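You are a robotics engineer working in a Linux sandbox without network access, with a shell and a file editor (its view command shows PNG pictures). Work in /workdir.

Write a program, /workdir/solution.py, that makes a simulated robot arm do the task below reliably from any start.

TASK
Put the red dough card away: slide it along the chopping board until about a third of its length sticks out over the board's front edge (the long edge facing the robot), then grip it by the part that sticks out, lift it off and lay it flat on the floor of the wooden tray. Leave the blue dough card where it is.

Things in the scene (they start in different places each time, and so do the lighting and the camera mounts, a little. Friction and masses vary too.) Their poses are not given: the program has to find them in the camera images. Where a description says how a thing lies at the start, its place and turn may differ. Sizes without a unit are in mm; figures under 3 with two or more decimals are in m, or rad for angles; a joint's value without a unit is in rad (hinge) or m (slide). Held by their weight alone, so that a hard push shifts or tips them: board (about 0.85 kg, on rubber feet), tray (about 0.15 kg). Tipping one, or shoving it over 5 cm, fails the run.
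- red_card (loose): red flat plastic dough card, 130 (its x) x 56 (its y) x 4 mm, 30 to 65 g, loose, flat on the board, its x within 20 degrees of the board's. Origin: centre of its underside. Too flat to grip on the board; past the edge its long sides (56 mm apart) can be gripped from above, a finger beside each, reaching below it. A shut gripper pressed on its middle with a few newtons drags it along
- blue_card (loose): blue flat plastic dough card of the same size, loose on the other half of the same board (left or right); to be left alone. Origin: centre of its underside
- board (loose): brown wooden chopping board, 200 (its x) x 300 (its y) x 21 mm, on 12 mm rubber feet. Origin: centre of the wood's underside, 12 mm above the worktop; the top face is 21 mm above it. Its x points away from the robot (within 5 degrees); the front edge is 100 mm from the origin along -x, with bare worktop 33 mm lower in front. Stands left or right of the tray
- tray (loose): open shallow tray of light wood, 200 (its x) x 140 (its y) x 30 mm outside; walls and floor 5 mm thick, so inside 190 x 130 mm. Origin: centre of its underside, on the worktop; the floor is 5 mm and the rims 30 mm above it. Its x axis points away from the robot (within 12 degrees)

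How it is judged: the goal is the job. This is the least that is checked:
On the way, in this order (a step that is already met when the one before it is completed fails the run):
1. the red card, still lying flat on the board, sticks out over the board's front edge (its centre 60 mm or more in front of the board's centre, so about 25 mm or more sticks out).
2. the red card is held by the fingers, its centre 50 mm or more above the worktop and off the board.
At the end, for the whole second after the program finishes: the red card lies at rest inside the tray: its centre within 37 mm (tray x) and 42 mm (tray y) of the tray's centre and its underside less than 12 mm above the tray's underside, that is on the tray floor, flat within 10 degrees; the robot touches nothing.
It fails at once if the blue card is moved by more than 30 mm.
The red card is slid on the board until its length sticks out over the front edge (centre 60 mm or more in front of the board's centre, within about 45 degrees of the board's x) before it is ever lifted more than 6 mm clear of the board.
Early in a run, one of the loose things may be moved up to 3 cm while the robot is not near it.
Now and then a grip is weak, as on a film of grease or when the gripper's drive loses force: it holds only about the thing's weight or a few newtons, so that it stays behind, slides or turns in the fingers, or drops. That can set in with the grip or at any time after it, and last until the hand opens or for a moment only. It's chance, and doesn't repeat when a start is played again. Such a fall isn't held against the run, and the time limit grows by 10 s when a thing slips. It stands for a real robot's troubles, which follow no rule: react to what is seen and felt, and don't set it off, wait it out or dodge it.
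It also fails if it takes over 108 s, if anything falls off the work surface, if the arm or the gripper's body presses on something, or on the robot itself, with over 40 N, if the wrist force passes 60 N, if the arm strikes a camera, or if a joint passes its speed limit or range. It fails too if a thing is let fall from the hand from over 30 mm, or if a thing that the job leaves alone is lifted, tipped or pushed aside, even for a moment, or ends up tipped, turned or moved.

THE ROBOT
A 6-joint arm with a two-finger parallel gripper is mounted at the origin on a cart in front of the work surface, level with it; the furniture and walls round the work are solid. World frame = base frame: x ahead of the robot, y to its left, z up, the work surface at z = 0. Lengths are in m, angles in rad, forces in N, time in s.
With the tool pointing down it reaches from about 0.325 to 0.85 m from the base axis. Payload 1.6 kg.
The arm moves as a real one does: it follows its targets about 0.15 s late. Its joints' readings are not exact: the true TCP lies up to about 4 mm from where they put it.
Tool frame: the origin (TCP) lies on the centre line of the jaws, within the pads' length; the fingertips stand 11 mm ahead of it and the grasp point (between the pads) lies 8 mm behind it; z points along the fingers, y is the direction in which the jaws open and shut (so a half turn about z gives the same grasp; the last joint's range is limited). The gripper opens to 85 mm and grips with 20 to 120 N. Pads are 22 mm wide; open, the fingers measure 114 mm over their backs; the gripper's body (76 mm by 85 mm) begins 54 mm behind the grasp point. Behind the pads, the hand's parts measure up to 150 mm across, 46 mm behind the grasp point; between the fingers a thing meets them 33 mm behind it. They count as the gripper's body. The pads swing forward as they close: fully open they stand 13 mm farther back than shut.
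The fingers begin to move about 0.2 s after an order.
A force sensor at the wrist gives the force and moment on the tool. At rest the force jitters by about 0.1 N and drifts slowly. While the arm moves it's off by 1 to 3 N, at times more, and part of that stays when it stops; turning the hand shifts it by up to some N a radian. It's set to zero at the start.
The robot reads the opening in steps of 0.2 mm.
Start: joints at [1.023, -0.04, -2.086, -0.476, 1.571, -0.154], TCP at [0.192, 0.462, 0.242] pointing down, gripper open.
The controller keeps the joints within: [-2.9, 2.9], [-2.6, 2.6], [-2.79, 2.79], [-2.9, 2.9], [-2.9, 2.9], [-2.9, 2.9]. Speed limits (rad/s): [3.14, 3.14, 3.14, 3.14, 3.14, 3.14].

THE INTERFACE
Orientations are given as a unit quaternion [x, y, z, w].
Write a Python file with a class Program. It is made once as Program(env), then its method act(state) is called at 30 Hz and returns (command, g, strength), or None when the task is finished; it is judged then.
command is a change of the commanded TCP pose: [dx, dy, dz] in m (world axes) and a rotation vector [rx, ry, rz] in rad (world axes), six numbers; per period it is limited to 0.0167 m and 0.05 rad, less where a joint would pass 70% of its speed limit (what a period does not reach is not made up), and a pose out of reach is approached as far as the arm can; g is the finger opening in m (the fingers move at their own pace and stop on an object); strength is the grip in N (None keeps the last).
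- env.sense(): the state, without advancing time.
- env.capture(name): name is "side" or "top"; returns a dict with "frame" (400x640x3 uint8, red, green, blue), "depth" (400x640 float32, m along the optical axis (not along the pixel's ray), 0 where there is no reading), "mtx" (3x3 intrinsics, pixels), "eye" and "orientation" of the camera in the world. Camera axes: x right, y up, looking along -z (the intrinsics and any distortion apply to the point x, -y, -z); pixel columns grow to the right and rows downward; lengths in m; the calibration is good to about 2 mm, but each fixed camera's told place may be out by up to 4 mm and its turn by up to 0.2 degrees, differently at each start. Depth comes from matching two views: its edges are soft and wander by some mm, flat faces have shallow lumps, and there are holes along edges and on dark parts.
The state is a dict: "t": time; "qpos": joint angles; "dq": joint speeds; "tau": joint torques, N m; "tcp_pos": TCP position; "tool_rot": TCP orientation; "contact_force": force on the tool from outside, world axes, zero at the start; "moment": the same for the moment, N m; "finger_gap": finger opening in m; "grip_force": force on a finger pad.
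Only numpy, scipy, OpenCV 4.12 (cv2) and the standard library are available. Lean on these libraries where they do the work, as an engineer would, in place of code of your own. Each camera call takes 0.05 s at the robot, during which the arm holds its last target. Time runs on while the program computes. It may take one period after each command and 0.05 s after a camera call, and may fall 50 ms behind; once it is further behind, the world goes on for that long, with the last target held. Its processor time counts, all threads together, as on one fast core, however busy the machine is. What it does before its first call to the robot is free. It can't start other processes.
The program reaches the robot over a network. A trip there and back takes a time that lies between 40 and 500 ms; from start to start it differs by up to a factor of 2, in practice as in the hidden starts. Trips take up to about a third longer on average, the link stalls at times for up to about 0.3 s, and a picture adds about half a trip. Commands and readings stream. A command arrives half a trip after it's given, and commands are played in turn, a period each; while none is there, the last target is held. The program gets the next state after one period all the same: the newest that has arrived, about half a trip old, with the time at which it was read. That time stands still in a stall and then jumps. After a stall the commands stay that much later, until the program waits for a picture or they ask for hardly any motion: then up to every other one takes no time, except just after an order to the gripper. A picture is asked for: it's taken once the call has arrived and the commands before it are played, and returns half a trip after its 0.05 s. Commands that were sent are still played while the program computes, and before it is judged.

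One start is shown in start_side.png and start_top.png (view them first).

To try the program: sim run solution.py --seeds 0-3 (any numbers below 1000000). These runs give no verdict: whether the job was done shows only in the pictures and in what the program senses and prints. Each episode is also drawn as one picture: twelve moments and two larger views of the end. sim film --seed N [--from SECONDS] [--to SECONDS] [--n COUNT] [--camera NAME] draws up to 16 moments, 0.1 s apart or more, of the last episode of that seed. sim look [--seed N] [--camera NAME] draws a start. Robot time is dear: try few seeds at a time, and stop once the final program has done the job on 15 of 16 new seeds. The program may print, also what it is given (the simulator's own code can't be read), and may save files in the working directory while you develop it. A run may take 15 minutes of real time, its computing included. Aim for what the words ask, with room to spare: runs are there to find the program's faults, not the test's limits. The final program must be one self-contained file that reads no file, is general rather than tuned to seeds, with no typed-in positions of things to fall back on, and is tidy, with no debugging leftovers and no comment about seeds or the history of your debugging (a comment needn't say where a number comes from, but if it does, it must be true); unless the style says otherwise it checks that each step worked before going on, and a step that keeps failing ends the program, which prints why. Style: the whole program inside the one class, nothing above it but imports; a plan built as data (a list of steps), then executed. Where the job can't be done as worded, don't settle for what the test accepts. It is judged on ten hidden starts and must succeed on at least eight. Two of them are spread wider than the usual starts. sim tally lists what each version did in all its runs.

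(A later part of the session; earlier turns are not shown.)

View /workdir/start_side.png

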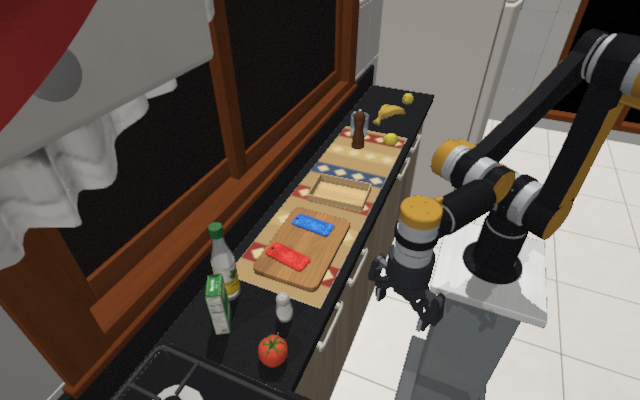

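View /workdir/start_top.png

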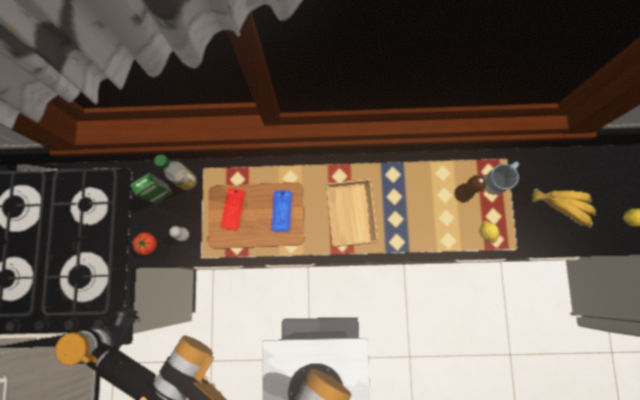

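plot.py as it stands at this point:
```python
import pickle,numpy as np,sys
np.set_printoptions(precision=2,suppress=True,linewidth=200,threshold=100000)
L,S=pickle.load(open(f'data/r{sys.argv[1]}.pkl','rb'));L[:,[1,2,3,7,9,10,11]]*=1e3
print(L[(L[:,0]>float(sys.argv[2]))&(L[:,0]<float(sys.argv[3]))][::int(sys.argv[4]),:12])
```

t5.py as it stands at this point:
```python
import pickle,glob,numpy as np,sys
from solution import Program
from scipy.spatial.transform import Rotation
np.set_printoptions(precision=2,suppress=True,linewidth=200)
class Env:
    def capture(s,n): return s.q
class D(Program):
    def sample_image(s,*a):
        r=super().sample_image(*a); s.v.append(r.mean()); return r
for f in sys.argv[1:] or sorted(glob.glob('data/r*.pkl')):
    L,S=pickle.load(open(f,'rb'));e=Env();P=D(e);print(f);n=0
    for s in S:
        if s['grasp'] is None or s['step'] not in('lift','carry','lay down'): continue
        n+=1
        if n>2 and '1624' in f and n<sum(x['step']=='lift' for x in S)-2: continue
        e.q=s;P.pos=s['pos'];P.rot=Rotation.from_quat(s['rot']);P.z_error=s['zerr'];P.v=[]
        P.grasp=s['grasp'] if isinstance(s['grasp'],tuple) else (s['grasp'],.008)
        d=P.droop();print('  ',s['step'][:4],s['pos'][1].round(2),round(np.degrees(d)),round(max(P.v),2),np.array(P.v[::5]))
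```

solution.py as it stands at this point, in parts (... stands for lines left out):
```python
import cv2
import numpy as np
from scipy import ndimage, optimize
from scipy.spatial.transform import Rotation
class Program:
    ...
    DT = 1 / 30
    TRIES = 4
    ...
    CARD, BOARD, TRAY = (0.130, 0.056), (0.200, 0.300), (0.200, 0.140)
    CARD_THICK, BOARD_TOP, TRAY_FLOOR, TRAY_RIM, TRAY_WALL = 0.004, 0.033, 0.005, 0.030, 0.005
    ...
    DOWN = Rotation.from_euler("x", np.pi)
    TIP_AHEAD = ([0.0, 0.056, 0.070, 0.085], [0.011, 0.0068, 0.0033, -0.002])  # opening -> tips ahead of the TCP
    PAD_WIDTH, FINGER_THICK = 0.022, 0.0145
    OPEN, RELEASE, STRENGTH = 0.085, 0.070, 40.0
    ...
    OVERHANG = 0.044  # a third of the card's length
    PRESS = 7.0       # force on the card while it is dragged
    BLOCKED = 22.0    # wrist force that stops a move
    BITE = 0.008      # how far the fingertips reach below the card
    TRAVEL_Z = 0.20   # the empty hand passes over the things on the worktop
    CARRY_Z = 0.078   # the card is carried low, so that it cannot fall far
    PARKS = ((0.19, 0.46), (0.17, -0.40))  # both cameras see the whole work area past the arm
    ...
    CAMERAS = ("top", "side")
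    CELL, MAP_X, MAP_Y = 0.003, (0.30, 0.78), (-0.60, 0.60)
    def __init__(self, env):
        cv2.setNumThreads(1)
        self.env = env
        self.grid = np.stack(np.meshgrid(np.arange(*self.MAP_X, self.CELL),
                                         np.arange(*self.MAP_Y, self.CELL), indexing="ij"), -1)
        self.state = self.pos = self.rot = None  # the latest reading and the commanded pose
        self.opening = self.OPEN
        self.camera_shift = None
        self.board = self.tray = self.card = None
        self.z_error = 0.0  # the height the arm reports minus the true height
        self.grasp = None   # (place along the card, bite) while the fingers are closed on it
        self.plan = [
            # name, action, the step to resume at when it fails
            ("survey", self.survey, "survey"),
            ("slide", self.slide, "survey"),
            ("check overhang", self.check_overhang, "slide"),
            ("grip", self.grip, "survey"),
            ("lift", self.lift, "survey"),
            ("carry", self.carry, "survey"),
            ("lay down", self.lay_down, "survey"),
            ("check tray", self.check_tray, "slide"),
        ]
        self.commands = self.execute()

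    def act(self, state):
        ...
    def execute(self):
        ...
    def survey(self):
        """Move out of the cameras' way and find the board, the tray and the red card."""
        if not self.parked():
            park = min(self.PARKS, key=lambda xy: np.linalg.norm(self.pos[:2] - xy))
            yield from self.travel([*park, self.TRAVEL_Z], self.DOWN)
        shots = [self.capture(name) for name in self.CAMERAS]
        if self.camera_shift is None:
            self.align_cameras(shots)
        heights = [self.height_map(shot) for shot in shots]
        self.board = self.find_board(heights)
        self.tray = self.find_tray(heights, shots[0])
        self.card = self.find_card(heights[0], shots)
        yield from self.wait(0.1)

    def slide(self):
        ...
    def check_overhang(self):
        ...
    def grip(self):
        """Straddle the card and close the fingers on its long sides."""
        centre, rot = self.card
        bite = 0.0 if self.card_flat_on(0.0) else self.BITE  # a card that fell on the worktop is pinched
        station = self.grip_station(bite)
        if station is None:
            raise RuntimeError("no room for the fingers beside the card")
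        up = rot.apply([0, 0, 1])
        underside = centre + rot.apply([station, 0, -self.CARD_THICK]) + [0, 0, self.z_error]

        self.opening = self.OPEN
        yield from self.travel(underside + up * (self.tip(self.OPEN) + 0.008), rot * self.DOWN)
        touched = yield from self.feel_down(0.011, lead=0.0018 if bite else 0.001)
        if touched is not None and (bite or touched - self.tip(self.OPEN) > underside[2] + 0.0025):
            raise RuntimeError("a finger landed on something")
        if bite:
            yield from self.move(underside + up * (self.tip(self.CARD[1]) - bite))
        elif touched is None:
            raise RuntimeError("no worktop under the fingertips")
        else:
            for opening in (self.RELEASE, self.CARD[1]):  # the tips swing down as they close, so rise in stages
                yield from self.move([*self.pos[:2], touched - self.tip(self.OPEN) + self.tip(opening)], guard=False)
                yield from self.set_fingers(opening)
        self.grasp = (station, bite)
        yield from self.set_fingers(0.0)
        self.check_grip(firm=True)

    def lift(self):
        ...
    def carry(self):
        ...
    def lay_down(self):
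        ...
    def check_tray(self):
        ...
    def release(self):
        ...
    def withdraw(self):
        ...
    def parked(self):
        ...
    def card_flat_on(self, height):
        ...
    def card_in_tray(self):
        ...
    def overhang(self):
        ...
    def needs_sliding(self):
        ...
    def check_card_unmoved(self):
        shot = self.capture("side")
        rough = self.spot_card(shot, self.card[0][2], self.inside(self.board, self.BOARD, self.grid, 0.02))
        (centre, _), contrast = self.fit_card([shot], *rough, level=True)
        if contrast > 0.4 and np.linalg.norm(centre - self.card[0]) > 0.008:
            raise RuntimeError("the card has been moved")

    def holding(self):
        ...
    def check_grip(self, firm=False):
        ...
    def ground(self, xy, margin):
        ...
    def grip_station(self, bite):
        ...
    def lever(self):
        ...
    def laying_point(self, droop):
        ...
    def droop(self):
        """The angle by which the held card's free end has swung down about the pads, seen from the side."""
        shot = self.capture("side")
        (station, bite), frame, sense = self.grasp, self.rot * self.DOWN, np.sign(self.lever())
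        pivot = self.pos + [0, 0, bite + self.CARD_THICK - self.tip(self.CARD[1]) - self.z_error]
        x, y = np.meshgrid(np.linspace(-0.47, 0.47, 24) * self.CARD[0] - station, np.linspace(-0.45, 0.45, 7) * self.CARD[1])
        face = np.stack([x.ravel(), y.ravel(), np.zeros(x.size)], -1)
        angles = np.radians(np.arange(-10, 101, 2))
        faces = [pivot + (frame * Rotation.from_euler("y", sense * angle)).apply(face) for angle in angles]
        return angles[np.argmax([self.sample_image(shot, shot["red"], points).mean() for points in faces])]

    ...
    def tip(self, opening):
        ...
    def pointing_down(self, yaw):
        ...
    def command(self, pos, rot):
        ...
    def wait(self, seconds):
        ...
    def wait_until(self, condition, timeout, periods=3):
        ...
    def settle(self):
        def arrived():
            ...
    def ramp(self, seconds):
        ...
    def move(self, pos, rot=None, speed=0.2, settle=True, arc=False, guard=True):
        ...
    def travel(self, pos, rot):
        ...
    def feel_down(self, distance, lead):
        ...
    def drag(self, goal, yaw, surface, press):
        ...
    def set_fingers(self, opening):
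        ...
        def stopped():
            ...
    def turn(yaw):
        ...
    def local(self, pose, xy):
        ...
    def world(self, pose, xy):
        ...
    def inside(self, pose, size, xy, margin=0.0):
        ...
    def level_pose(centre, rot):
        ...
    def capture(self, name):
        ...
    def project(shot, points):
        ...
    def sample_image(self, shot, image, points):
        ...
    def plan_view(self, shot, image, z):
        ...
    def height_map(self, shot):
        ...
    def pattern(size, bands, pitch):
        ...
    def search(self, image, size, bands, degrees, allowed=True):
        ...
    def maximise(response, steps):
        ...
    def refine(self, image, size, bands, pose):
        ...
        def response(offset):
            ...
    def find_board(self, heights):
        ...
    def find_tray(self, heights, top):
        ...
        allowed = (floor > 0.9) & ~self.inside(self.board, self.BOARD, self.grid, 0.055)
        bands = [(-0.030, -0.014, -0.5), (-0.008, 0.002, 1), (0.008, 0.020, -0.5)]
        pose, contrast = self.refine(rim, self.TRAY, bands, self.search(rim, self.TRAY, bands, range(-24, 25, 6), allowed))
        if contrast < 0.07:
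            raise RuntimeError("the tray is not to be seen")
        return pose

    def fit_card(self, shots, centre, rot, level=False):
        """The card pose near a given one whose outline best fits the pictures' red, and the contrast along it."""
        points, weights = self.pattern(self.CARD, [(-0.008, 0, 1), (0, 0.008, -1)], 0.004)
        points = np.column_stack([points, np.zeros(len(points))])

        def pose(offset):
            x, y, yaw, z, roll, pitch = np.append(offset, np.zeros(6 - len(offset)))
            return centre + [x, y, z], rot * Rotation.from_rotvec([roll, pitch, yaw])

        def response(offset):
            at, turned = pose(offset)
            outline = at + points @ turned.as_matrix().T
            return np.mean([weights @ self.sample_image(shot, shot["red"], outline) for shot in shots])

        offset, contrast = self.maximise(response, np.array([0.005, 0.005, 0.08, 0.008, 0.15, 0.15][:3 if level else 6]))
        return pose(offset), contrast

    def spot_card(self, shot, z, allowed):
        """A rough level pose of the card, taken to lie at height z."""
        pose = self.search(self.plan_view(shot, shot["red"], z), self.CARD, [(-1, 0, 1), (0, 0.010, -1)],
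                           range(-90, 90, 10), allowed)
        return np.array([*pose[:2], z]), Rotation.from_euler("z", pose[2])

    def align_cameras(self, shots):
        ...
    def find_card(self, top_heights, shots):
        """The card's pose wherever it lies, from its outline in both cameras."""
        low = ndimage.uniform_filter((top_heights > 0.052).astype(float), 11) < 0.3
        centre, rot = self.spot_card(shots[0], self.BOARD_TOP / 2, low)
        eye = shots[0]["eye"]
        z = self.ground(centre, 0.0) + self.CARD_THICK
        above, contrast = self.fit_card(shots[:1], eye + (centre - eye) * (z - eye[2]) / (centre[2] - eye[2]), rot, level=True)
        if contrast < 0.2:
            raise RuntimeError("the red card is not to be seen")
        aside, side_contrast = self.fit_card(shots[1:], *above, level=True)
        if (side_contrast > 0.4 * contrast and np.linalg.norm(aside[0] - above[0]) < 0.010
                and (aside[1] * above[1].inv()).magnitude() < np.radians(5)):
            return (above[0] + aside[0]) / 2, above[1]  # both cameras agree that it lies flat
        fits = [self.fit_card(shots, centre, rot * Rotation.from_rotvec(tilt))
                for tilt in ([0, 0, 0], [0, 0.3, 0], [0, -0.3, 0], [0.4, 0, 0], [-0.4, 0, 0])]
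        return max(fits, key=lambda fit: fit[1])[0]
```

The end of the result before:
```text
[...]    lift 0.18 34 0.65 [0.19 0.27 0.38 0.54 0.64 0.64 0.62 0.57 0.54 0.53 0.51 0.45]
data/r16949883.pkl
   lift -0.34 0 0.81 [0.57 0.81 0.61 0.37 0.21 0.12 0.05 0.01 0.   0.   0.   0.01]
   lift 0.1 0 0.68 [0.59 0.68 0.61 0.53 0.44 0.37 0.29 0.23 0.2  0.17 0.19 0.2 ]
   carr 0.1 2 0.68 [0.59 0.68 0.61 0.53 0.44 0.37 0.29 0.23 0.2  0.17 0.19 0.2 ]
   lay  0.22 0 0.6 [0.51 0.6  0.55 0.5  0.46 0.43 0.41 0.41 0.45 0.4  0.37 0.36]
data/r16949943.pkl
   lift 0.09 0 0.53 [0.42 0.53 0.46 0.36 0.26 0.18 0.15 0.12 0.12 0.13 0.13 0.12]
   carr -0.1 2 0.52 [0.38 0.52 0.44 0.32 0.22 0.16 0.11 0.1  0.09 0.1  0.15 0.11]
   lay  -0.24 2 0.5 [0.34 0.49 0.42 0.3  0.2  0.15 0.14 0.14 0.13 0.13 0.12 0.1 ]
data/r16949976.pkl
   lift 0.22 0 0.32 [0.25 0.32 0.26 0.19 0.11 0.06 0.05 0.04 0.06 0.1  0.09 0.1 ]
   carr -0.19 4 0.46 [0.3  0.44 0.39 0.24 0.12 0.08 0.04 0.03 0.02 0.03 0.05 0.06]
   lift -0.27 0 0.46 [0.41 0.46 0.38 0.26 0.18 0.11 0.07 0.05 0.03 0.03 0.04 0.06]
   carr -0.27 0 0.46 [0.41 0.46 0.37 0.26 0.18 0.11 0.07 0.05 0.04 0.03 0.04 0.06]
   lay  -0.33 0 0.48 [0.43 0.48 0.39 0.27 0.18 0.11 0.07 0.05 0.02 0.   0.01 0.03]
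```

```bash
cd /workdir; cat > edit.py <<'E'
s=open('solution.py').read()
def between(a,b,new):
    global s
    i=s.index(a); j=s.index(b,i) if b else len(s)
    s=s[:i]+new+s[j:]
def rep(a,b):
    global s
    assert s.count(a)==1,a
    s=s.replace(a,b)
rep("        self.board = self.tray = self.card = None\n","        self.board = self.tray = self.card = None\n        self.backdrop = None  # the side camera's redness at the last survey\n")
rep("        yield from self.wait(0.1)\n","        self.backdrop = shots[1][\"red\"]\n        yield from self.wait(0.1)\n")
rep('''        return angles[np.argmax([self.sample_image(shot, shot["red"], points)''','''        new_red = np.maximum(shot["red"] - 0.75 * self.backdrop, 0)  # red things behind the hand count for little
        return angles[np.argmax([self.sample_image(shot, new_red, points)''')
rep("if contrast > 0.4 and np.linalg.norm(centre - self.card[0]) > 0.008:","if np.linalg.norm(centre - self.card[0]) > 0.008 and self.card_contrast([shot], *self.card) < 0.7 * contrast:")
between("    def fit_card(","    def spot_card(",'''    def card_contrast(self, shots, centre, rot):
        """How much redder the pictures are just inside a card pose's outline than just outside it."""
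        points, weights = self.outline
        points = centre + points @ rot.as_matrix()[:, :2].T
        return np.mean([weights @ self.sample_image(shot, shot["red"], points) for shot in shots])

    def fit_card(self, shots, centre, rot, level=False):
        """The card pose of most contrast near a given one, and that contrast."""
        def pose(offset):
            x, y, yaw, z, roll, pitch = np.append(offset, np.zeros(6 - len(offset)))
            return centre + [x, y, z], rot * Rotation.from_rotvec([roll, pitch, yaw])

        steps = np.array([0.005, 0.005, 0.08] if level else [0.005, 0.005, 0.08, 0.008, 0.15, 0.15])
        offset, contrast = self.maximise(lambda offset: self.card_contrast(shots, *pose(offset)), steps)
        return pose(offset), contrast

''')
rep("        self.state = self.pos","        self.outline = self.pattern(self.CARD, [(-0.008, 0, 1), (0, 0.008, -1)], 0.004)\n        self.state = self.pos")
rep("if contrast < 0.2:\n            raise RuntimeError(\"the red","if contrast < 0.12:\n            raise RuntimeError(\"the red")
rep("side_contrast > 0.4 * contrast","side_contrast > 0.2 * contrast")
open('solution.py','w').write(s)
E
python3 edit.py; sed -i "s/    for s in S:/    for i,s in enumerate(S):\n        if i and S[i-1]['name']=='top': e.q=s;P.backdrop=P.capture('side')['red']/" t5.py; python3 t5.py | awk 'NR%1==0' | cut -c1-110
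```

```bash
cd /workdir; cat > inj.py <<'E'

Dev=Program
class Program(Dev):
    def __init__(s,env):
        super().__init__(env)
        for i,sc in enumerate(SCEN):
            try: os.mkdir(f'/workdir/data/lock{i}'); break
            except FileExistsError: pass
        s.sc=sc; s.t0=None; s.k=0; s.done=False; s.nd=0; print('scenario',sc)
    def drag(s,goal,yaw,*a):
        s.nd+=1
        if s.nd==1 and s.sc[4]: yaw+=s.sc[4]
        yield from super().drag(goal,yaw,*a)
    def act(s,st):
        r=super().act(st)
        if r is None or s.done: return r
        step,dist,g,n,_=s.sc
        if s.t0 is None and s.cur==step and (abs(s.local(s.tray,s.pos)[1])<dist if step!='lift' else s.pos[2]>dist): s.t0=st['t']; print('inject at',s.t0,s.pos)
        if s.t0 is not None:
            s.k+=1
            if s.k>n or s.opening>0: s.done=True; return r
            return r[0],g,r[2]
        return r
E
rm -rf data/lock*; (cat solution.py devtail.py; echo "SCEN=[('lift',.06,.05602,6,.3),('carry',.18,.05605,7,0),('carry',.2,.05599,1000,0),('carry',1,.07,10,-.3)]"; cat inj.py) > dev.py; time sim run dev.py --seeds 14-17
```

```text
data/r15866486.pkl
   lift 0.1 0 0.59 [0.5  0.59 0.44 0.25 0.13 0.06 0.03 0.01 0.   0.   0.01 0.03]
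   lay  -0.21 4 0.81 [0.44 0.76 0.69 0.42 0.22 0.12 0.04 0.   0.   0.   0.   0.02]
data/r15866493.pkl
   lift -0.24 2 0.68 [0.5  0.67 0.5  0.26 0.13 0.07 0.04 0.03 0.03 0.02 0.04 0.05]
   lay  0.17 2 0.66 [0.48 0.65 0.55 0.4  0.25 0.18 0.15 0.17 0.2  0.18 0.15 0.13]
data/r15866524.pkl
   lift 0.24 0 0.45 [0.37 0.45 0.33 0.19 0.15 0.13 0.12 0.12 0.14 0.18 0.18 0.15]
   lay  -0.25 4 0.68 [0.39 0.6  0.62 0.44 0.27 0.13 0.11 0.13 0.2  0.21 0.2  0.18]
data/r15866777.pkl
   lift -0.26 0 0.71 [0.55 0.71 0.55 0.33 0.18 0.1  0.04 0.   0.   0.   0.   0.01]
   lay  0.09 0 0.72 [0.56 0.72 0.6  0.44 0.29 0.19 0.14 0.13 0.15 0.19 0.18 0.16]
data/r16249163.pkl
   lift -0.17 0 0.54 [0.38 0.54 0.42 0.25 0.12 0.06 0.03 0.03 0.02 0.03 0.04 0.04]
   lift -0.17 0 0.53 [0.38 0.53 0.41 0.25 0.12 0.06 0.03 0.03 0.02 0.03 0.04 0.04]
   lift -0.17 4 0.53 [0.31 0.48 0.46 0.28 0.14 0.07 0.04 0.03 0.03 0.03 0.04 0.04]
   lift -0.17 32 0.11 [0.   0.   0.02 0.07 0.11 0.1  0.03 0.   0.01 0.   0.   0.  ]
   lift -0.17 32 0.11 [0.   0.   0.02 0.07 0.11 0.1  0.03 0.   0.01 0.   0.   0.  ]
data/r16249164.pkl
   lift -0.22 2 0.62 [0.44 0.62 0.52 0.35 0.21 0.13 0.07 0.03 0.01 0.01 0.02 0.05]
   lift -0.22 0 0.62 [0.44 0.62 0.52 0.34 0.21 0.12 0.07 0.02 0.01 0.01 0.02 0.05]
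   lift -0.22 8 0.59 [0.33 0.51 0.58 0.41 0.25 0.15 0.08 0.03 0.01 0.01 0.02 0.05]
   lift -0.22 8 0.59 [0.34 0.52 0.58 0.41 0.25 0.15 0.08 0.03 0.01 0.   0.02 0.05]
data/r16249166.pkl
   lift 0.09 0 0.49 [0.39 0.49 0.38 0.23 0.11 0.05 0.03 0.03 0.03 0.04 0.05 0.05]
   lift 0.09 0 0.49 [0.39 0.49 0.37 0.23 0.11 0.05 0.03 0.03 0.03 0.04 0.05 0.05]
   lift 0.09 4 0.46 [0.35 0.45 0.38 0.23 0.12 0.05 0.03 0.03 0.03 0.04 0.05 0.05]
   lift 0.09 20 0.2 [0.07 0.12 0.18 0.2  0.16 0.12 0.08 0.04 0.01 0.01 0.01 0.01]
   lift 0.09 12 0.2 [0.07 0.12 0.19 0.2  0.17 0.12 0.08 0.05 0.02 0.01 0.01 0.01]
data/r16249582.pkl
   lift 0.18 0 0.6 [0.51 0.6  0.49 0.34 0.23 0.16 0.12 0.11 0.11 0.12 0.13 0.14]
   lift 0.18 0 0.62 [0.52 0.62 0.49 0.35 0.23 0.16 0.13 0.12 0.12 0.13 0.14 0.14]
   lift 0.18 0 0.61 [0.52 0.61 0.49 0.35 0.23 0.16 0.13 0.13 0.13 0.13 0.14 0.14]
   lift 0.18 32 0.16 [0.05 0.07 0.1  0.14 0.15 0.15 0.14 0.13 0.13 0.12 0.11 0.1 ]
   lift 0.18 32 0.16 [0.05 0.07 0.1  0.14 0.15 0.15 0.15 0.14 0.13 0.11 0.11 0.1 ]
data/r16949883.pkl
   lift -0.34 0 0.81 [0.57 0.81 0.61 0.37 0.21 0.12 0.05 0.01 0.   0.   0.   0.01]
   lift 0.1 0 0.68 [0.59 0.68 0.61 0.53 0.44 0.37 0.28 0.22 0.19 0.17 0.19 0.2 ]
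   carr 0.1 2 0.68 [0.59 0.68 0.61 0.53 0.44 0.37 0.29 0.22 0.19 0.17 0.19 0.2 ]
   lay  0.22 0 0.6 [0.51 0.6  0.55 0.5  0.46 0.43 0.41 0.41 0.45 0.4  0.37 0.36]
data/r16949943.pkl
   lift 0.09 0 0.47 [0.4  0.47 0.39 0.28 0.19 0.13 0.12 0.12 0.12 0.13 0.12 0.11]
   carr -0.1 2 0.52 [0.38 0.52 0.44 0.32 0.22 0.16 0.11 0.1  0.09 0.09 0.11 0.09]
   lay  -0.24 2 0.5 [0.34 0.49 0.42 0.3  0.2  0.15 0.14 0.14 0.13 0.13 0.12 0.1 ]
data/r16949976.pkl
   lift 0.22 0 0.27 [0.23 0.27 0.21 0.13 0.06 0.04 0.04 0.04 0.04 0.05 0.04 0.05]
   carr -0.19 4 0.46 [0.3  0.44 0.39 0.24 0.12 0.08 0.04 0.03 0.02 0.03 0.05 0.06]
   lift -0.27 0 0.46 [0.41 0.46 0.38 0.26 0.18 0.11 0.07 0.05 0.03 0.03 0.04 0.06]
   carr -0.27 0 0.46 [0.41 0.46 0.37 0.26 0.18 0.11 0.07 0.05 0.04 0.03 0.04 0.05]
   lay  -0.33 0 0.48 [0.43 0.48 0.39 0.27 0.18 0.11 0.06 0.03 0.01 0.   0.01 0.03]
```

```text
seed 14: ran (68.31 s, 1.83 s of it while the program computed)
  peaks (forces smoothed over 0.04 s; joint_speed as a share of its limit): {'wrist_N': 14.34, 'joint_speed': 0.34}
  printed:
    tag 8634de
    scenario ('carry', 1, 0.07, 10, -0.3)
         board [ 0.5181 -0.3217  0.0622] tray [0.5223 0.1983 0.0632] card [ 0.5345 -0.3942  0.037 ] [0.  0.  7.6] inB [ 0.0119 -0.0733] inT [-0.0252 -0.592 ]
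      1.7 survey: Fmax 0.2 gap 85.4 gf 0.0 zerr 0.0 grasp None
      15.2 slide: Fmax 15.8 gap -0.0 gf 4.3 zerr 2.6 grasp None
         board [ 0.5169 -0.3225  0.0636] tray [0.5434 0.1923 0.0643] card [ 0.4454 -0.4001  0.037 ] [0.  0.  7.2] inB [-0.0763 -0.0729] inT [-0.1358 -0.5849]
      19.3 check overhang: Fmax 10.8 gap 0.0 gf 0.0 zerr 2.6 grasp None
      26.9 grip: Fmax 3.2 gap 54.8 gf 41.3 zerr 2.6 grasp (np.float64(-0.05), 0.008)
         droop 0.0
      28.4 lift: Fmax 2.7 gap 54.8 gf 41.8 zerr 2.6 grasp (np.float64(-0.05), 0.008)
    inject at 28.3833 [ 0.3958 -0.4062  0.0806]
      32.3 carry: Fmax 1.6 gap 0.0 gf 0.0 zerr 2.6 grasp (np.float64(-0.05), 0.008)
    32.3 s: step 'carry' failed: the card is not in the fingers (opening 0 mm)
         board [ 0.5179 -0.3225  0.0572] tray [0.5435 0.1928 0.0871] card [ 0.4424 -0.3968  0.037 ] [0.  0.  4.3] inB [-0.0796 -0.0698] inT [-0.152  -0.5786]
      37.3 survey: Fmax 3.1 gap 0.0 gf 0.0 zerr 2.6 grasp None
      37.3 slide: Fmax 0.3 gap 0.0 gf 0.0 zerr 2.6 grasp None
      37.3 check overhang: Fmax 0.3 gap 0.0 gf 0.0 zerr 2.6 grasp None
      47.5 grip: Fmax 2.9 gap 55.0 gf 40.8 zerr 2.6 grasp (np.float64(-0.044), 0.008)
         droop 0.0
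      49.0 lift: Fmax 2.7 gap 54.8 gf 41.4 zerr 2.6 grasp (np.float64(-0.044), 0.008)
         droop -2.0
      55.2 carry: Fmax 2.2 gap 54.8 gf 41.4 zerr 2.6 grasp (np.float64(-0.044), 0.008)
         droop -2.0
      62.1 lay down: Fmax 8.4 gap 69.9 gf 0.0 zerr 2.6 grasp None
         board [ 0.5179 -0.3229  0.0575] tray [0.5441 0.1925 0.0722] card [0.5466 0.1921 0.009 ] [0.  0.  0.6] inB [0.0582 0.5125] inT [ 0.0025 -0.0006]
      66.7 check tray: Fmax 2.4 gap 69.9 gf 0.0 zerr 2.6 grasp None
    66.7 s: the red card lies flat in the tray.
seed 15: ran (65.1 s, 2.04 s of it while the program computed)
  peaks (forces smoothed over 0.04 s; joint_speed as a share of its limit): {'wrist_N': 14.16, 'joint_speed': 0.36}
  printed:
    tag 884e09
    scenario ('lift', 0.06, 0.05602, 6, 0.3)
         board [ 0.5399  0.1818 -0.0763] tray [ 0.5307 -0.2618 -0.0612] card [0.5681 0.2443 0.037 ] [ 0.   0.  -2.4] inB [0.0233 0.0645] inT [0.0064 0.5075]
      1.9 survey: Fmax 0.2 gap 85.4 gf 0.0 zerr 0.0 grasp None
      13.4 slide: Fmax 14.6 gap -0.0 gf 3.3 zerr 2.4 grasp None
         board [ 0.5398  0.1819 -0.07  ] tray [ 0.5509 -0.2486 -0.0592] card [0.464  0.2492 0.037 ] [ 0.   0.  12.4] inB [-0.0803  0.0619] inT [-0.1161  0.4918]
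      17.6 check overhang: Fmax 8.0 gap 0.0 gf 0.0 zerr 2.4 grasp None
      25.2 grip: Fmax 4.7 gap 54.2 gf 41.7 zerr 2.4 grasp (np.float64(-0.056), 0.008)
    inject at 25.6083 [0.4094 0.2372 0.0622]
         droop 18.0
      29.1 lift: Fmax 4.3 gap 54.2 gf 41.6 zerr 2.4 grasp (np.float64(-0.056), 0.008)
    29.1 s: step 'lift' failed: the card has turned in the fingers
         board [ 0.5403  0.1821 -0.0695] tray [ 0.5531 -0.247  -0.0426] card [0.465  0.2513 0.037 ] [ 0.   0.  11.3] inB [-0.0799  0.0638] inT [-0.1093  0.4941]
      38.6 survey: Fmax 2.8 gap 69.9 gf 0.0 zerr 2.4 grasp None
      38.6 slide: Fmax 0.7 gap 69.9 gf 0.0 zerr 2.4 grasp None
      38.6 check overhang: Fmax 0.7 gap 69.9 gf 0.0 zerr 2.4 grasp None
      46.2 grip: Fmax 2.5 gap 54.4 gf 41.6 zerr 2.4 grasp (np.float64(-0.054), 0.008)
         droop 0.0
      47.6 lift: Fmax 2.4 gap 54.2 gf 42.1 zerr 2.4 grasp (np.float64(-0.054), 0.008)
         droop 2.0
      53.0 carry: Fmax 3.0 gap 54.2 gf 42.1 zerr 2.4 grasp (np.float64(-0.054), 0.008)
         droop 2.0
      59.3 lay down: Fmax 8.2 gap 69.9 gf 0.0 zerr 2.4 grasp None
         board [ 0.5397  0.1834 -0.0732] tray [ 0.553  -0.2499 -0.0258] card [ 0.5527 -0.2453  0.009 ] [ 0.  0. -5.] inB [ 0.0444 -0.4266] inT [-0.0004  0.0046]
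      63.5 check tray: Fmax 2.1 gap 69.9 gf 0.0 zerr 2.4 grasp None
    63.5 s: the red card lies flat in the tray.
seed 16: ran (42.03 s, 1.41 s of it while the program computed)
  peaks (forces smoothed over 0.04 s; joint_speed as a share of its limit): {'wrist_N': 10.87, 'joint_speed': 0.32}
  printed:
    tag b070cb
    scenario ('carry', 0.2, 0.05599, 1000, 0)
         board [ 0.5692 -0.1798 -0.0215] tray [0.5095 0.2314 0.1399] card [ 0.5883 -0.2634  0.037 ] [  0.    0.  -11.3] inB [ 0.0209 -0.0831] inT [ 0.009  -0.5009]
      1.5 survey: Fmax 0.2 gap 85.4 gf 0.0 zerr 0.0 grasp None
      13.9 slide: Fmax 12.0 gap -0.0 gf 3.7 zerr 2.5 grasp None
         board [ 0.5693 -0.1786 -0.0256] tray [0.5028 0.2148 0.1244] card [ 0.4885 -0.2595  0.037 ] [ 0.   0.  -6.3] inB [-0.0787 -0.083 ] inT [-0.0731 -0.4689]
      17.6 check overhang: Fmax 5.0 gap 0.0 gf 0.0 zerr 2.5 grasp None
      24.3 grip: Fmax 3.8 gap 54.6 gf 41.3 zerr 2.5 grasp (np.float64(-0.048), 0.008)
         droop 0.0
      25.9 lift: Fmax 3.5 gap 54.6 gf 41.9 zerr 2.5 grasp (np.float64(-0.048), 0.008)
    inject at 27.6167 [0.4475 0.0087 0.0805]
         droop 0.0
      30.5 carry: Fmax 5.4 gap 56.0 gf 8.1 zerr 2.5 grasp (np.float64(-0.048), 0.008)
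         droop 0.0
      36.5 lay down: Fmax 8.2 gap 69.9 gf 0.0 zerr 2.5 grasp None
         board [ 0.5689 -0.1802 -0.0297] tray [0.5036 0.2145 0.1151] card [0.504  0.2129 0.009 ] [0. 0. 9.] inB [-0.0765  0.3909] inT [ 0.0002 -0.0017]
      40.5 check tray: Fmax 12.1 gap 69.9 gf 0.0 zerr 2.5 grasp None
    40.5 s: the red card lies flat in the tray.
seed 17: ran (43.78 s, 1.62 s of it while the program computed)
  peaks (forces smoothed over 0.04 s; joint_speed as a share of its limit): {'wrist_N': 11.36, 'joint_speed': 0.32}
  printed:
    tag 9ade7b
    scenario ('carry', 0.18, 0.05605, 7, 0)
         board [ 0.5682  0.1882 -0.0285] tray [ 0.5285 -0.1914  0.0536] card [0.5629 0.1087 0.037 ] [  0.    0.  -13.1] inB [-0.003  -0.0796] inT [0.0505 0.2979]
      1.7 survey: Fmax 0.2 gap 85.4 gf 0.0 zerr 0.0 grasp None
      11.9 slide: Fmax 11.5 gap 0.0 gf 2.7 zerr 2.2 grasp None
         board [ 0.568   0.1888 -0.0224] tray [ 0.5292 -0.208   0.0409] card [0.4857 0.1112 0.037 ] [ 0.   0.  -1.8] inB [-0.0806 -0.0794] inT [-0.0305  0.3207]
      16.0 check overhang: Fmax 6.0 gap 0.0 gf 0.0 zerr 2.2 grasp None
      23.1 grip: Fmax 3.5 gap 54.6 gf 41.4 zerr 2.2 grasp (np.float64(-0.042), 0.008)
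         droop 0.0
      24.4 lift: Fmax 2.9 gap 54.6 gf 42.1 zerr 2.2 grasp (np.float64(-0.042), 0.008)
    inject at 25.5167 [ 0.4437 -0.0375  0.0802]
         droop 50.0
         droop 50.0
      30.3 carry: Fmax 2.0 gap 54.2 gf 42.1 zerr 2.2 grasp (np.float64(-0.042), 0.008)
         droop 50.0
      38.5 lay down: Fmax 11.6 gap 69.9 gf 0.0 zerr 2.2 grasp None
         board [ 0.5678  0.1889 -0.0237] tray [ 0.5293 -0.2067  0.0327] card [ 0.5301 -0.2096  0.009 ] [0.  0.  2.1] inB [-0.0283 -0.3992] inT [ 0.0008 -0.0029]
      42.3 check tray: Fmax 4.4 gap 69.9 gf 0.0 zerr 2.2 grasp None
    42.3 s: the red card lies flat in the tray.
seed 14 drawn, picture: /workdir/pics/film_25_14.png
seed 15 drawn, picture: /workdir/pics/film_25_15.png
seed 16 drawn, picture: /workdir/pics/film_25_16.png
seed 17 drawn, picture: /workdir/pics/film_25_17.png
4 run

real	2m24.997s
user	0m0.047s
sys	0m0.017s
```

```bash
cd /workdir; python3 plot.py b070cb 35.3 38 2; python3 plot.py b070cb 27.5 29 2;  python3 - <<'E'
s=open('solution.py').read()
a='''            raise RuntimeError("a finger landed on something")
'''
assert a in s
s=s.replace(a,'''            if self.card_flat_on(self.BOARD_TOP):  # the board's edge is nearer than the cameras tell
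                self.camera_shift = {name: shift - [0.004, 0, 0] for name, shift in self.camera_shift.items()}
'''+a)
open('solution.py','w').write(s)
E
cat > inj2.py <<'E'

Dev=Program
class Program(Dev):
    nd=0
    def drag(s,goal,yaw,surf,press):
        s.nd+=1
        print('     drag',s.nd,press)
        if s.nd==1:
            yaw+=.42*np.sign(s.level_pose(*s.card)[2]-s.board[2])
            yield from super().drag(goal+[.02,0],yaw,surf,press)
            yield from super().drag(goal+[.085,0],yaw,surf,4)
            s.rot0=None
        yield from super().drag(goal,yaw,surf,press)
E
cat > inj2.py <<'E'

Dev=Program
class Program(Dev):
    nd=0
    def drag(s,goal,yaw,surf,press):
        s.nd+=1
        print('     drag',s.nd,press)
        if s.nd==1:
            y0=s.level_pose(*s.card)[2]
            yield from super().drag(goal+[.01,0],y0,surf,press)
            yaw+=.42*np.sign(y0-s.board[2])
            yield from super().drag(goal+[.085,0],yaw,surf,4)
        yield from super().drag(goal,yaw,surf,press)
E
cat solution.py devtail.py inj2.py > dev.py; sim run dev.py --seeds 14-14 > o14.txt & sim run dev.py --seeds 8-8 > o8.txt & sim run dev.py --seeds 0-0 > o0.txt; wait; cat o14.txt o8.txt o0.txt
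```

```text
[[ 35.34 456.2  209.58  14.39  -2.94  -0.58   7.54  55.96  12.14 455.14 208.86  14.91]
 [ 35.41 456.13 209.55  14.5   -0.16   0.34   3.1   55.96   9.92 455.14 208.86  14.91]
 [ 35.46 455.97 209.51  14.56   0.31   0.78   2.32  55.96   9.34 455.14 208.86  14.91]
 [ 35.54 455.72 209.36  14.62  -0.05   0.42   1.11  55.96   8.68 455.14 208.86  14.91]
 [ 35.61 455.58 209.15  14.62  -1.02   0.25   0.22  61.88   0.   455.14 208.86  14.91]
 [ 35.67 455.65 209.17  14.86  -0.75   0.17   0.28  69.52   0.   455.14 208.86  14.91]
 [ 35.73 455.71 209.19  15.05  -0.75   0.28   0.09  69.91   0.   455.14 208.86  14.91]
 [ 35.81 455.76 209.26  15.26  -0.76   0.29   0.19  69.91   0.   455.14 208.86  14.91]
 [ 35.88 455.81 209.29  15.4   -0.78   0.19   0.09  69.91   0.   455.14 208.86  14.91]
 [ 35.93 455.82 209.34  15.48  -0.71   0.21   0.15  69.91   0.   455.14 208.86  16.28]
 [ 36.01 455.84 209.37  15.56  -0.84   0.19   0.2   69.91   0.   455.14 208.86  19.96]
 [ 36.08 455.8  209.37  15.58  -0.72   0.21   0.05  69.91   0.   455.14 208.86  25.28]
 [ 36.12 455.71 209.36  15.55  -0.84   0.24   0.19  69.91   0.   455.14 208.86  31.59]
 [ 36.21 455.46 209.28  16.09  -0.95   0.11  -0.14  69.91   0.   455.14 208.86  38.23]
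 [ 36.27 455.38 209.18  17.91  -0.79   0.41  -0.34  69.91   0.   455.14 208.86  44.54]
 [ 36.34 455.46 208.99  21.41  -0.3    0.06  -0.59  69.91   0.   455.14 208.86  49.86]
 [ 36.41 455.58 208.71  26.38  -0.18   0.67  -0.6   69.91   0.   455.14 208.86  53.54]
 [ 36.48 455.61 208.35  32.1   -0.52   0.23  -0.06  69.91   0.   455.14 208.86  54.91]
 [ 36.54 455.28 207.97  37.74  -1.49   0.54   0.38  69.91   0.   455.14 208.86  58.01]
 [ 36.61 454.89 208.23  43.32  -0.86   0.56  -0.63  69.91   0.   455.14 208.86  66.55]
 [ 36.67 455.05 208.66  48.51  -0.47   0.37   0.26  69.91   0.   455.14 208.86  79.38]
 [ 36.74 455.13 209.17  52.26  -0.86   0.31   0.44  69.91   0.   455.14 208.86  95.36]
 [ 36.81 454.74 209.51  54.83  -0.74   0.24  -0.48  69.91   0.   455.14 208.86 113.34]
 [ 36.87 454.42 209.45  58.45  -1.07   0.73  -1.59  69.91   0.   455.14 208.86 132.18]
 [ 36.94 454.57 208.97  67.22  -0.9    0.49  -1.55  69.91   0.   455.14 208.86 150.74]
 [ 37.   454.78 208.92  77.32  -1.41   0.07  -1.24  69.91   0.   455.14 208.86 167.86]
 [ 37.08 454.97 209.3   93.83  -0.2    0.48  -0.31  69.91   0.   455.14 208.86 182.41]
 [ 37.13 455.29 209.35 108.64  -0.12   0.62  -0.11  69.91   0.   455.14 208.86 193.24]
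 [ 37.21 455.64 209.44 128.91  -0.42   0.05   0.68  69.91   0.   455.14 208.86 199.2 ]
 [ 37.27 455.84 209.53 146.93  -0.82   0.    -0.41  69.91   0.   454.82 209.55 200.  ]
 [ 37.34 455.86 209.75 163.77  -1.14  -0.02   0.1   69.91   0.   452.28 214.86 200.  ]
 [ 37.4  455.74 210.11 176.63  -0.23   0.43   0.47  69.91   0.   447.32 224.81 200.  ]
 [ 37.47 455.41 210.85 187.87   0.05   0.65   0.41  69.91   0.   439.93 238.68 200.  ]
 [ 37.54 455.25 210.76 195.62  -0.26   0.03   0.97  69.91   0.   430.08 255.67 200.  ]
 [ 37.61 454.76 210.8  198.42  -0.59   0.43   0.97  69.91   0.   417.77 274.99 200.  ]
 [ 37.67 452.32 215.21 199.33  -0.12  -0.66   0.45  69.91   0.   403.02 295.83 200.  ]
 [ 37.69 451.4  217.05 199.47  -0.68   0.08   0.53  69.91   0.   385.99 317.38 200.  ]
 [ 37.69 451.4  217.05 199.47  -0.68   0.08   0.53  69.91   0.   366.9  338.91 200.  ]
 [ 37.88 433.13 252.37 201.05  -0.51   0.    -0.27  69.91   0.   346.15 359.75 200.  ]
 [ 37.94 424.4  266.62 201.06  -2.     1.91  -0.36  69.91   0.   324.21 379.32 200.  ]
 [ 37.99 421.15 271.64 201.07  -1.26   1.08  -0.2   69.91   0.   301.7  397.16 200.  ]]
[[  27.51  445.32 -107.56   81.12   -0.26    0.88   -0.13   54.63   41.93  446.73  -21.06   80.48]
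 [  27.58  445.82  -88.86   81.13   -0.61    0.59    0.34   54.63   41.93  447.13   -5.81   80.48]
 [  27.65  446.25  -72.16   81.13   -0.37    0.76    0.05   54.63   41.93  447.5     8.7    80.48]
 [  27.72  446.67  -55.49   81.13   -1.07    1.11   -0.09   54.63   41.93  447.85   22.31   80.48]
 [  27.77  447.04  -40.96   81.13   -0.67   -0.01   -0.09   54.63   41.94  448.17   34.88   80.48]
 [  27.84  447.45  -24.39   81.14   -0.31    1.02   -0.79   54.63   41.93  448.46   46.26   80.48]
 [  27.92  447.91   -6.57   81.13   -0.88    0.83    0.07   54.63   41.94  448.72   56.3    80.48]
 [  27.98  447.89    8.04   81.14   -0.28    1.41   -0.5    54.63   41.94  448.93   64.84   80.48]
 [  28.04  447.6    20.13   81.2    -1.45    1.36   -0.34   55.77   12.3   449.11   71.75   80.48]
 [  28.12  447.99   34.44   81.7    -0.72    0.96   -1.59   55.96    8.1   449.24   76.87   80.48]
 [  28.18  448.28   45.95   81.89   -1.01    0.41   -0.48   55.96    8.08  449.32   80.05   80.48]
 [  28.25  448.42   56.14   81.92   -0.79    1.23    0.24   55.96    8.08  449.35   81.14   80.48]
 [  28.31  448.55   63.87   81.91   -0.71    1.36    0.22   55.96    8.08  449.35   81.14   80.48]
 [  28.38  448.82   71.58   81.76   -0.7     1.43   -0.33   55.96    8.08  449.35   81.14   80.48]
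 [  28.45  449.07   76.52   81.59   -1.21    1.29   -0.12   55.96    8.08  449.35   81.14   80.48]
 [  28.52  449.26   79.59   81.42   -0.9     0.7    -0.16   55.96    8.08  449.35   81.14   80.48]
 [  28.57  449.37   80.9    81.3    -0.79    0.67   -0.63   55.96    8.08  449.35   81.14   80.48]
 [  28.65  449.46   81.5    81.17   -0.92    0.49   -0.32   55.96    8.08  449.35   81.14   80.48]
 [  28.72  449.53   81.6    81.1    -0.58    0.3    -0.4    55.96    8.08  449.35   81.14   80.48]
 [  28.77  449.58   81.59   81.07   -0.74    0.41   -0.26   55.96    8.08  449.35   81.14   80.48]]
seed 14: ran (54.19 s, 0.98 s of it while the program computed)
  peaks (forces smoothed over 0.04 s; joint_speed as a share of its limit): {'wrist_N': 16.77, 'joint_speed': 0.28}
  printed:
    tag 88e808
         board [ 0.5181 -0.3217  0.0622] tray [0.5223 0.1983 0.0632] card [ 0.5345 -0.3942  0.037 ] [0.  0.  7.6] inB [ 0.0119 -0.0733] inT [-0.0252 -0.592 ]
      1.4 survey: Fmax 0.2 gap 85.4 gf 0.0 zerr 0.0 grasp None
         drag 1 7.0
      22.0 slide: Fmax 19.4 gap 0.0 gf 4.4 zerr 2.5 grasp None
         board [ 0.5181 -0.323   0.0631] tray [0.5428 0.1923 0.0693] card [ 0.4379 -0.4004  0.037 ] [0.  0.  8.4] inB [-0.0849 -0.0722] inT [-0.1457 -0.584 ]
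      26.0 check overhang: Fmax 11.1 gap 0.0 gf 0.0 zerr 2.5 grasp None
      33.6 grip: Fmax 2.8 gap 55.0 gf 40.8 zerr 2.5 grasp (np.float64(-0.042), 0.008)
         droop 0.0
      35.1 lift: Fmax 2.8 gap 54.8 gf 41.4 zerr 2.5 grasp (np.float64(-0.042), 0.008)
         droop -4.0
      41.4 carry: Fmax 3.6 gap 54.8 gf 41.4 zerr 2.5 grasp (np.float64(-0.042), 0.008)
         droop -4.0
      48.1 lay down: Fmax 8.3 gap 69.9 gf 0.0 zerr 2.5 grasp None
         board [ 0.5168 -0.3224  0.0606] tray [0.5423 0.1927 0.0701] card [0.5453 0.191  0.009 ] [ 0.   0.  -1.3] inB [0.0595 0.5107] inT [ 0.0028 -0.0019]
      52.6 check tray: Fmax 2.3 gap 69.9 gf 0.0 zerr 2.5 grasp None
    52.6 s: the red card lies flat in the tray.
seed 14 drawn, picture: /workdir/pics/film_27_14.png
1 run
seed 8: ran (65.15 s, 2.58 s of it while the program computed)
  peaks (forces smoothed over 0.04 s; joint_speed as a share of its limit): {'wrist_N': 16.56, 'joint_speed': 0.33}
  printed:
    tag 70f5bc
         board [0.5627 0.1699 0.0448] tray [ 0.5627 -0.3196 -0.0407] card [0.577  0.0887 0.037 ] [ 0.   0.  -6.3] inB [ 0.0106 -0.0817] inT [-0.0023  0.4086]
      1.7 survey: Fmax 0.3 gap 85.4 gf 0.0 zerr 0.0 grasp None
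         drag 1 7.0
      19.8 slide: Fmax 18.3 gap -0.0 gf 3.5 zerr 2.2 grasp None
         board [0.5626 0.1706 0.0442] tray [ 0.5794 -0.3183 -0.0387] card [0.4842 0.0876 0.037 ] [  0.   0. -10.] inB [-0.082  -0.0795] inT [-0.1109  0.4019]
      23.9 check overhang: Fmax 5.0 gap 0.0 gf 0.0 zerr 2.2 grasp None
      31.6 grip: Fmax 2.8 gap 55.8 gf 8.4 zerr 2.2 grasp (np.float64(-0.054), 0.008)
    31.6 s: step 'grip' failed: the grip is weak (8 N)
         board [0.5632 0.1688 0.0398] tray [ 0.6331 -0.3241 -0.0413] card [0.4866 0.0824 0.037 ] [  0.    0.  -10.7] inB [-0.08   -0.0832] inT [-0.1632  0.4001]
      37.9 survey: Fmax 2.2 gap 69.9 gf 0.0 zerr 2.2 grasp None
      37.9 slide: Fmax 0.9 gap 69.9 gf 0.0 zerr 2.2 grasp None
      37.9 check overhang: Fmax 0.9 gap 69.9 gf 0.0 zerr 2.2 grasp None
      45.2 grip: Fmax 2.9 gap 54.4 gf 41.5 zerr 2.2 grasp (np.float64(-0.056), 0.008)
         droop 2.0
      46.6 lift: Fmax 2.4 gap 54.4 gf 41.9 zerr 2.2 grasp (np.float64(-0.056), 0.008)
         droop 2.0
      51.4 carry: Fmax 2.6 gap 54.4 gf 41.9 zerr 2.2 grasp (np.float64(-0.056), 0.008)
         droop 0.0
      57.3 lay down: Fmax 11.3 gap 69.9 gf 0.0 zerr 2.2 grasp None
         board [0.5623 0.1699 0.0384] tray [ 0.5786 -0.3183 -0.0065] card [ 0.6329 -0.3257  0.0264] [  0.6 -13.6  -1.4] inB [ 0.0515 -0.4979] inT [ 0.0544 -0.0071]
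      61.3 check tray: Fmax 2.6 gap 69.9 gf 0.0 zerr 2.2 grasp None
    61.3 s: step 'check tray' failed: the card does not lie flat in the tray
      61.3 slide: Fmax 1.0 gap 69.9 gf 0.0 zerr 2.2 grasp None
      61.3 check overhang: Fmax 1.0 gap 69.9 gf 0.0 zerr 2.2 grasp None
      61.3 grip: Fmax 1.0 gap 69.9 gf 0.0 zerr 2.2 grasp None
    61.3 s: step 'grip' failed: no room for the fingers beside the card
         board [0.5627 0.1693 0.0338] tray [ 0.6323 -0.3213 -0.0224] card [ 0.633  -0.3259  0.0261] [  0.6 -13.7  -1.3] inB [ 0.0535 -0.4973] inT [ 0.0008 -0.0046]
      62.5 survey: Fmax 1.0 gap 69.9 gf 0.0 zerr 2.2 grasp None
      62.5 slide: Fmax 0.8 gap 69.9 gf 0.0 zerr 2.2 grasp None
      62.5 check overhang: Fmax 0.8 gap 69.9 gf 0.0 zerr 2.2 grasp None
      62.5 grip: Fmax 0.8 gap 69.9 gf 0.0 zerr 2.2 grasp None
    62.5 s: step 'grip' failed: no room for the fingers beside the card
         board [0.5635 0.1698 0.0355] tray [ 0.5778 -0.3181 -0.0456] card [ 0.633 -0.326  0.026] [  0.5 -13.6  -1.3] inB [ 0.0519 -0.498 ] inT [ 0.0554 -0.0054]
      63.7 survey: Fmax 1.1 gap 69.9 gf 0.0 zerr 2.2 grasp None
      63.7 slide: Fmax 1.0 gap 69.9 gf 0.0 zerr 2.2 grasp None
      63.7 check overhang: Fmax 1.0 gap 69.9 gf 0.0 zerr 2.2 grasp None
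      63.7 grip: Fmax 1.0 gap 69.9 gf 0.0 zerr 2.2 grasp None
    63.7 s: step 'grip' failed: no room for the fingers beside the card
    Giving up: step 'grip' failed 4 times.
seed 8 drawn, picture: /workdir/pics/film_26_8.png
1 run
seed 0: ran (62.2 s, 1.44 s of it while the program computed)
  peaks (forces smoothed over 0.04 s; joint_speed as a share of its limit): {'wrist_N': 20.52, 'joint_speed': 0.43}
  printed:
    tag 62596d
         board [ 0.5099  0.169  -0.0773] tray [ 0.5554 -0.192   0.0738] card [0.5289 0.0965 0.037 ] [0.  0.  5.7] inB [ 0.0246 -0.0708] inT [-0.0051  0.2897]
      1.2 survey: Fmax 0.2 gap 85.4 gf 0.0 zerr 0.0 grasp None
         drag 1 7.0
      19.3 slide: Fmax 23.0 gap -0.0 gf 3.6 zerr 2.1 grasp None
         board [ 0.5106  0.1702 -0.079 ] tray [ 0.5583 -0.2079  0.107 ] card [0.4231 0.103  0.037 ] [0.  0.  7.1] inB [-0.082  -0.0739] inT [-0.1013  0.3236]
      23.4 check overhang: Fmax 8.1 gap 0.0 gf 0.0 zerr 2.1 grasp None
      31.8 grip: Fmax 5.5 gap 54.6 gf 41.2 zerr 2.1 grasp (np.float64(-0.052000000000000005), 0.008)
      33.3 lift: Fmax 1.9 gap 0.0 gf 0.0 zerr 2.1 grasp (np.float64(-0.052000000000000005), 0.008)
    33.3 s: step 'lift' failed: the card is not in the fingers (opening 0 mm)
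         board [ 0.5106  0.1695 -0.0854] tray [ 0.5593 -0.2064  0.071 ] card [0.423  0.1075 0.037 ] [0.  0.  7.4] inB [-0.082  -0.0692] inT [-0.1138  0.3228]
      37.5 survey: Fmax 4.3 gap 0.0 gf 0.0 zerr 2.1 grasp None
      37.5 slide: Fmax 1.3 gap 0.0 gf 0.0 zerr 2.1 grasp None
      37.5 check overhang: Fmax 1.3 gap 0.0 gf 0.0 zerr 2.1 grasp None
      45.0 grip: Fmax 2.6 gap 54.6 gf 41.5 zerr 2.1 grasp (np.float64(-0.054), 0.008)
         droop 0.0
      46.5 lift: Fmax 2.2 gap 54.6 gf 41.9 zerr 2.1 grasp (np.float64(-0.054), 0.008)
         droop 2.0
      50.7 carry: Fmax 3.7 gap 54.6 gf 42.0 zerr 2.1 grasp (np.float64(-0.054), 0.008)
         droop 4.0
      56.6 lay down: Fmax 7.5 gap 69.9 gf 0.0 zerr 2.1 grasp None
         board [ 0.5098  0.1689 -0.0754] tray [ 0.5575 -0.2081  0.0862] card [ 0.5573 -0.2053  0.009 ] [0.  0.  0.5] inB [ 0.0755 -0.3696] inT [0.     0.0029]
      60.7 check tray: Fmax 2.6 gap 69.9 gf 0.0 zerr 2.1 grasp None
    60.7 s: the red card lies flat in the tray.
seed 0 drawn, picture: /workdir/pics/film_28_0.png
1 run
```

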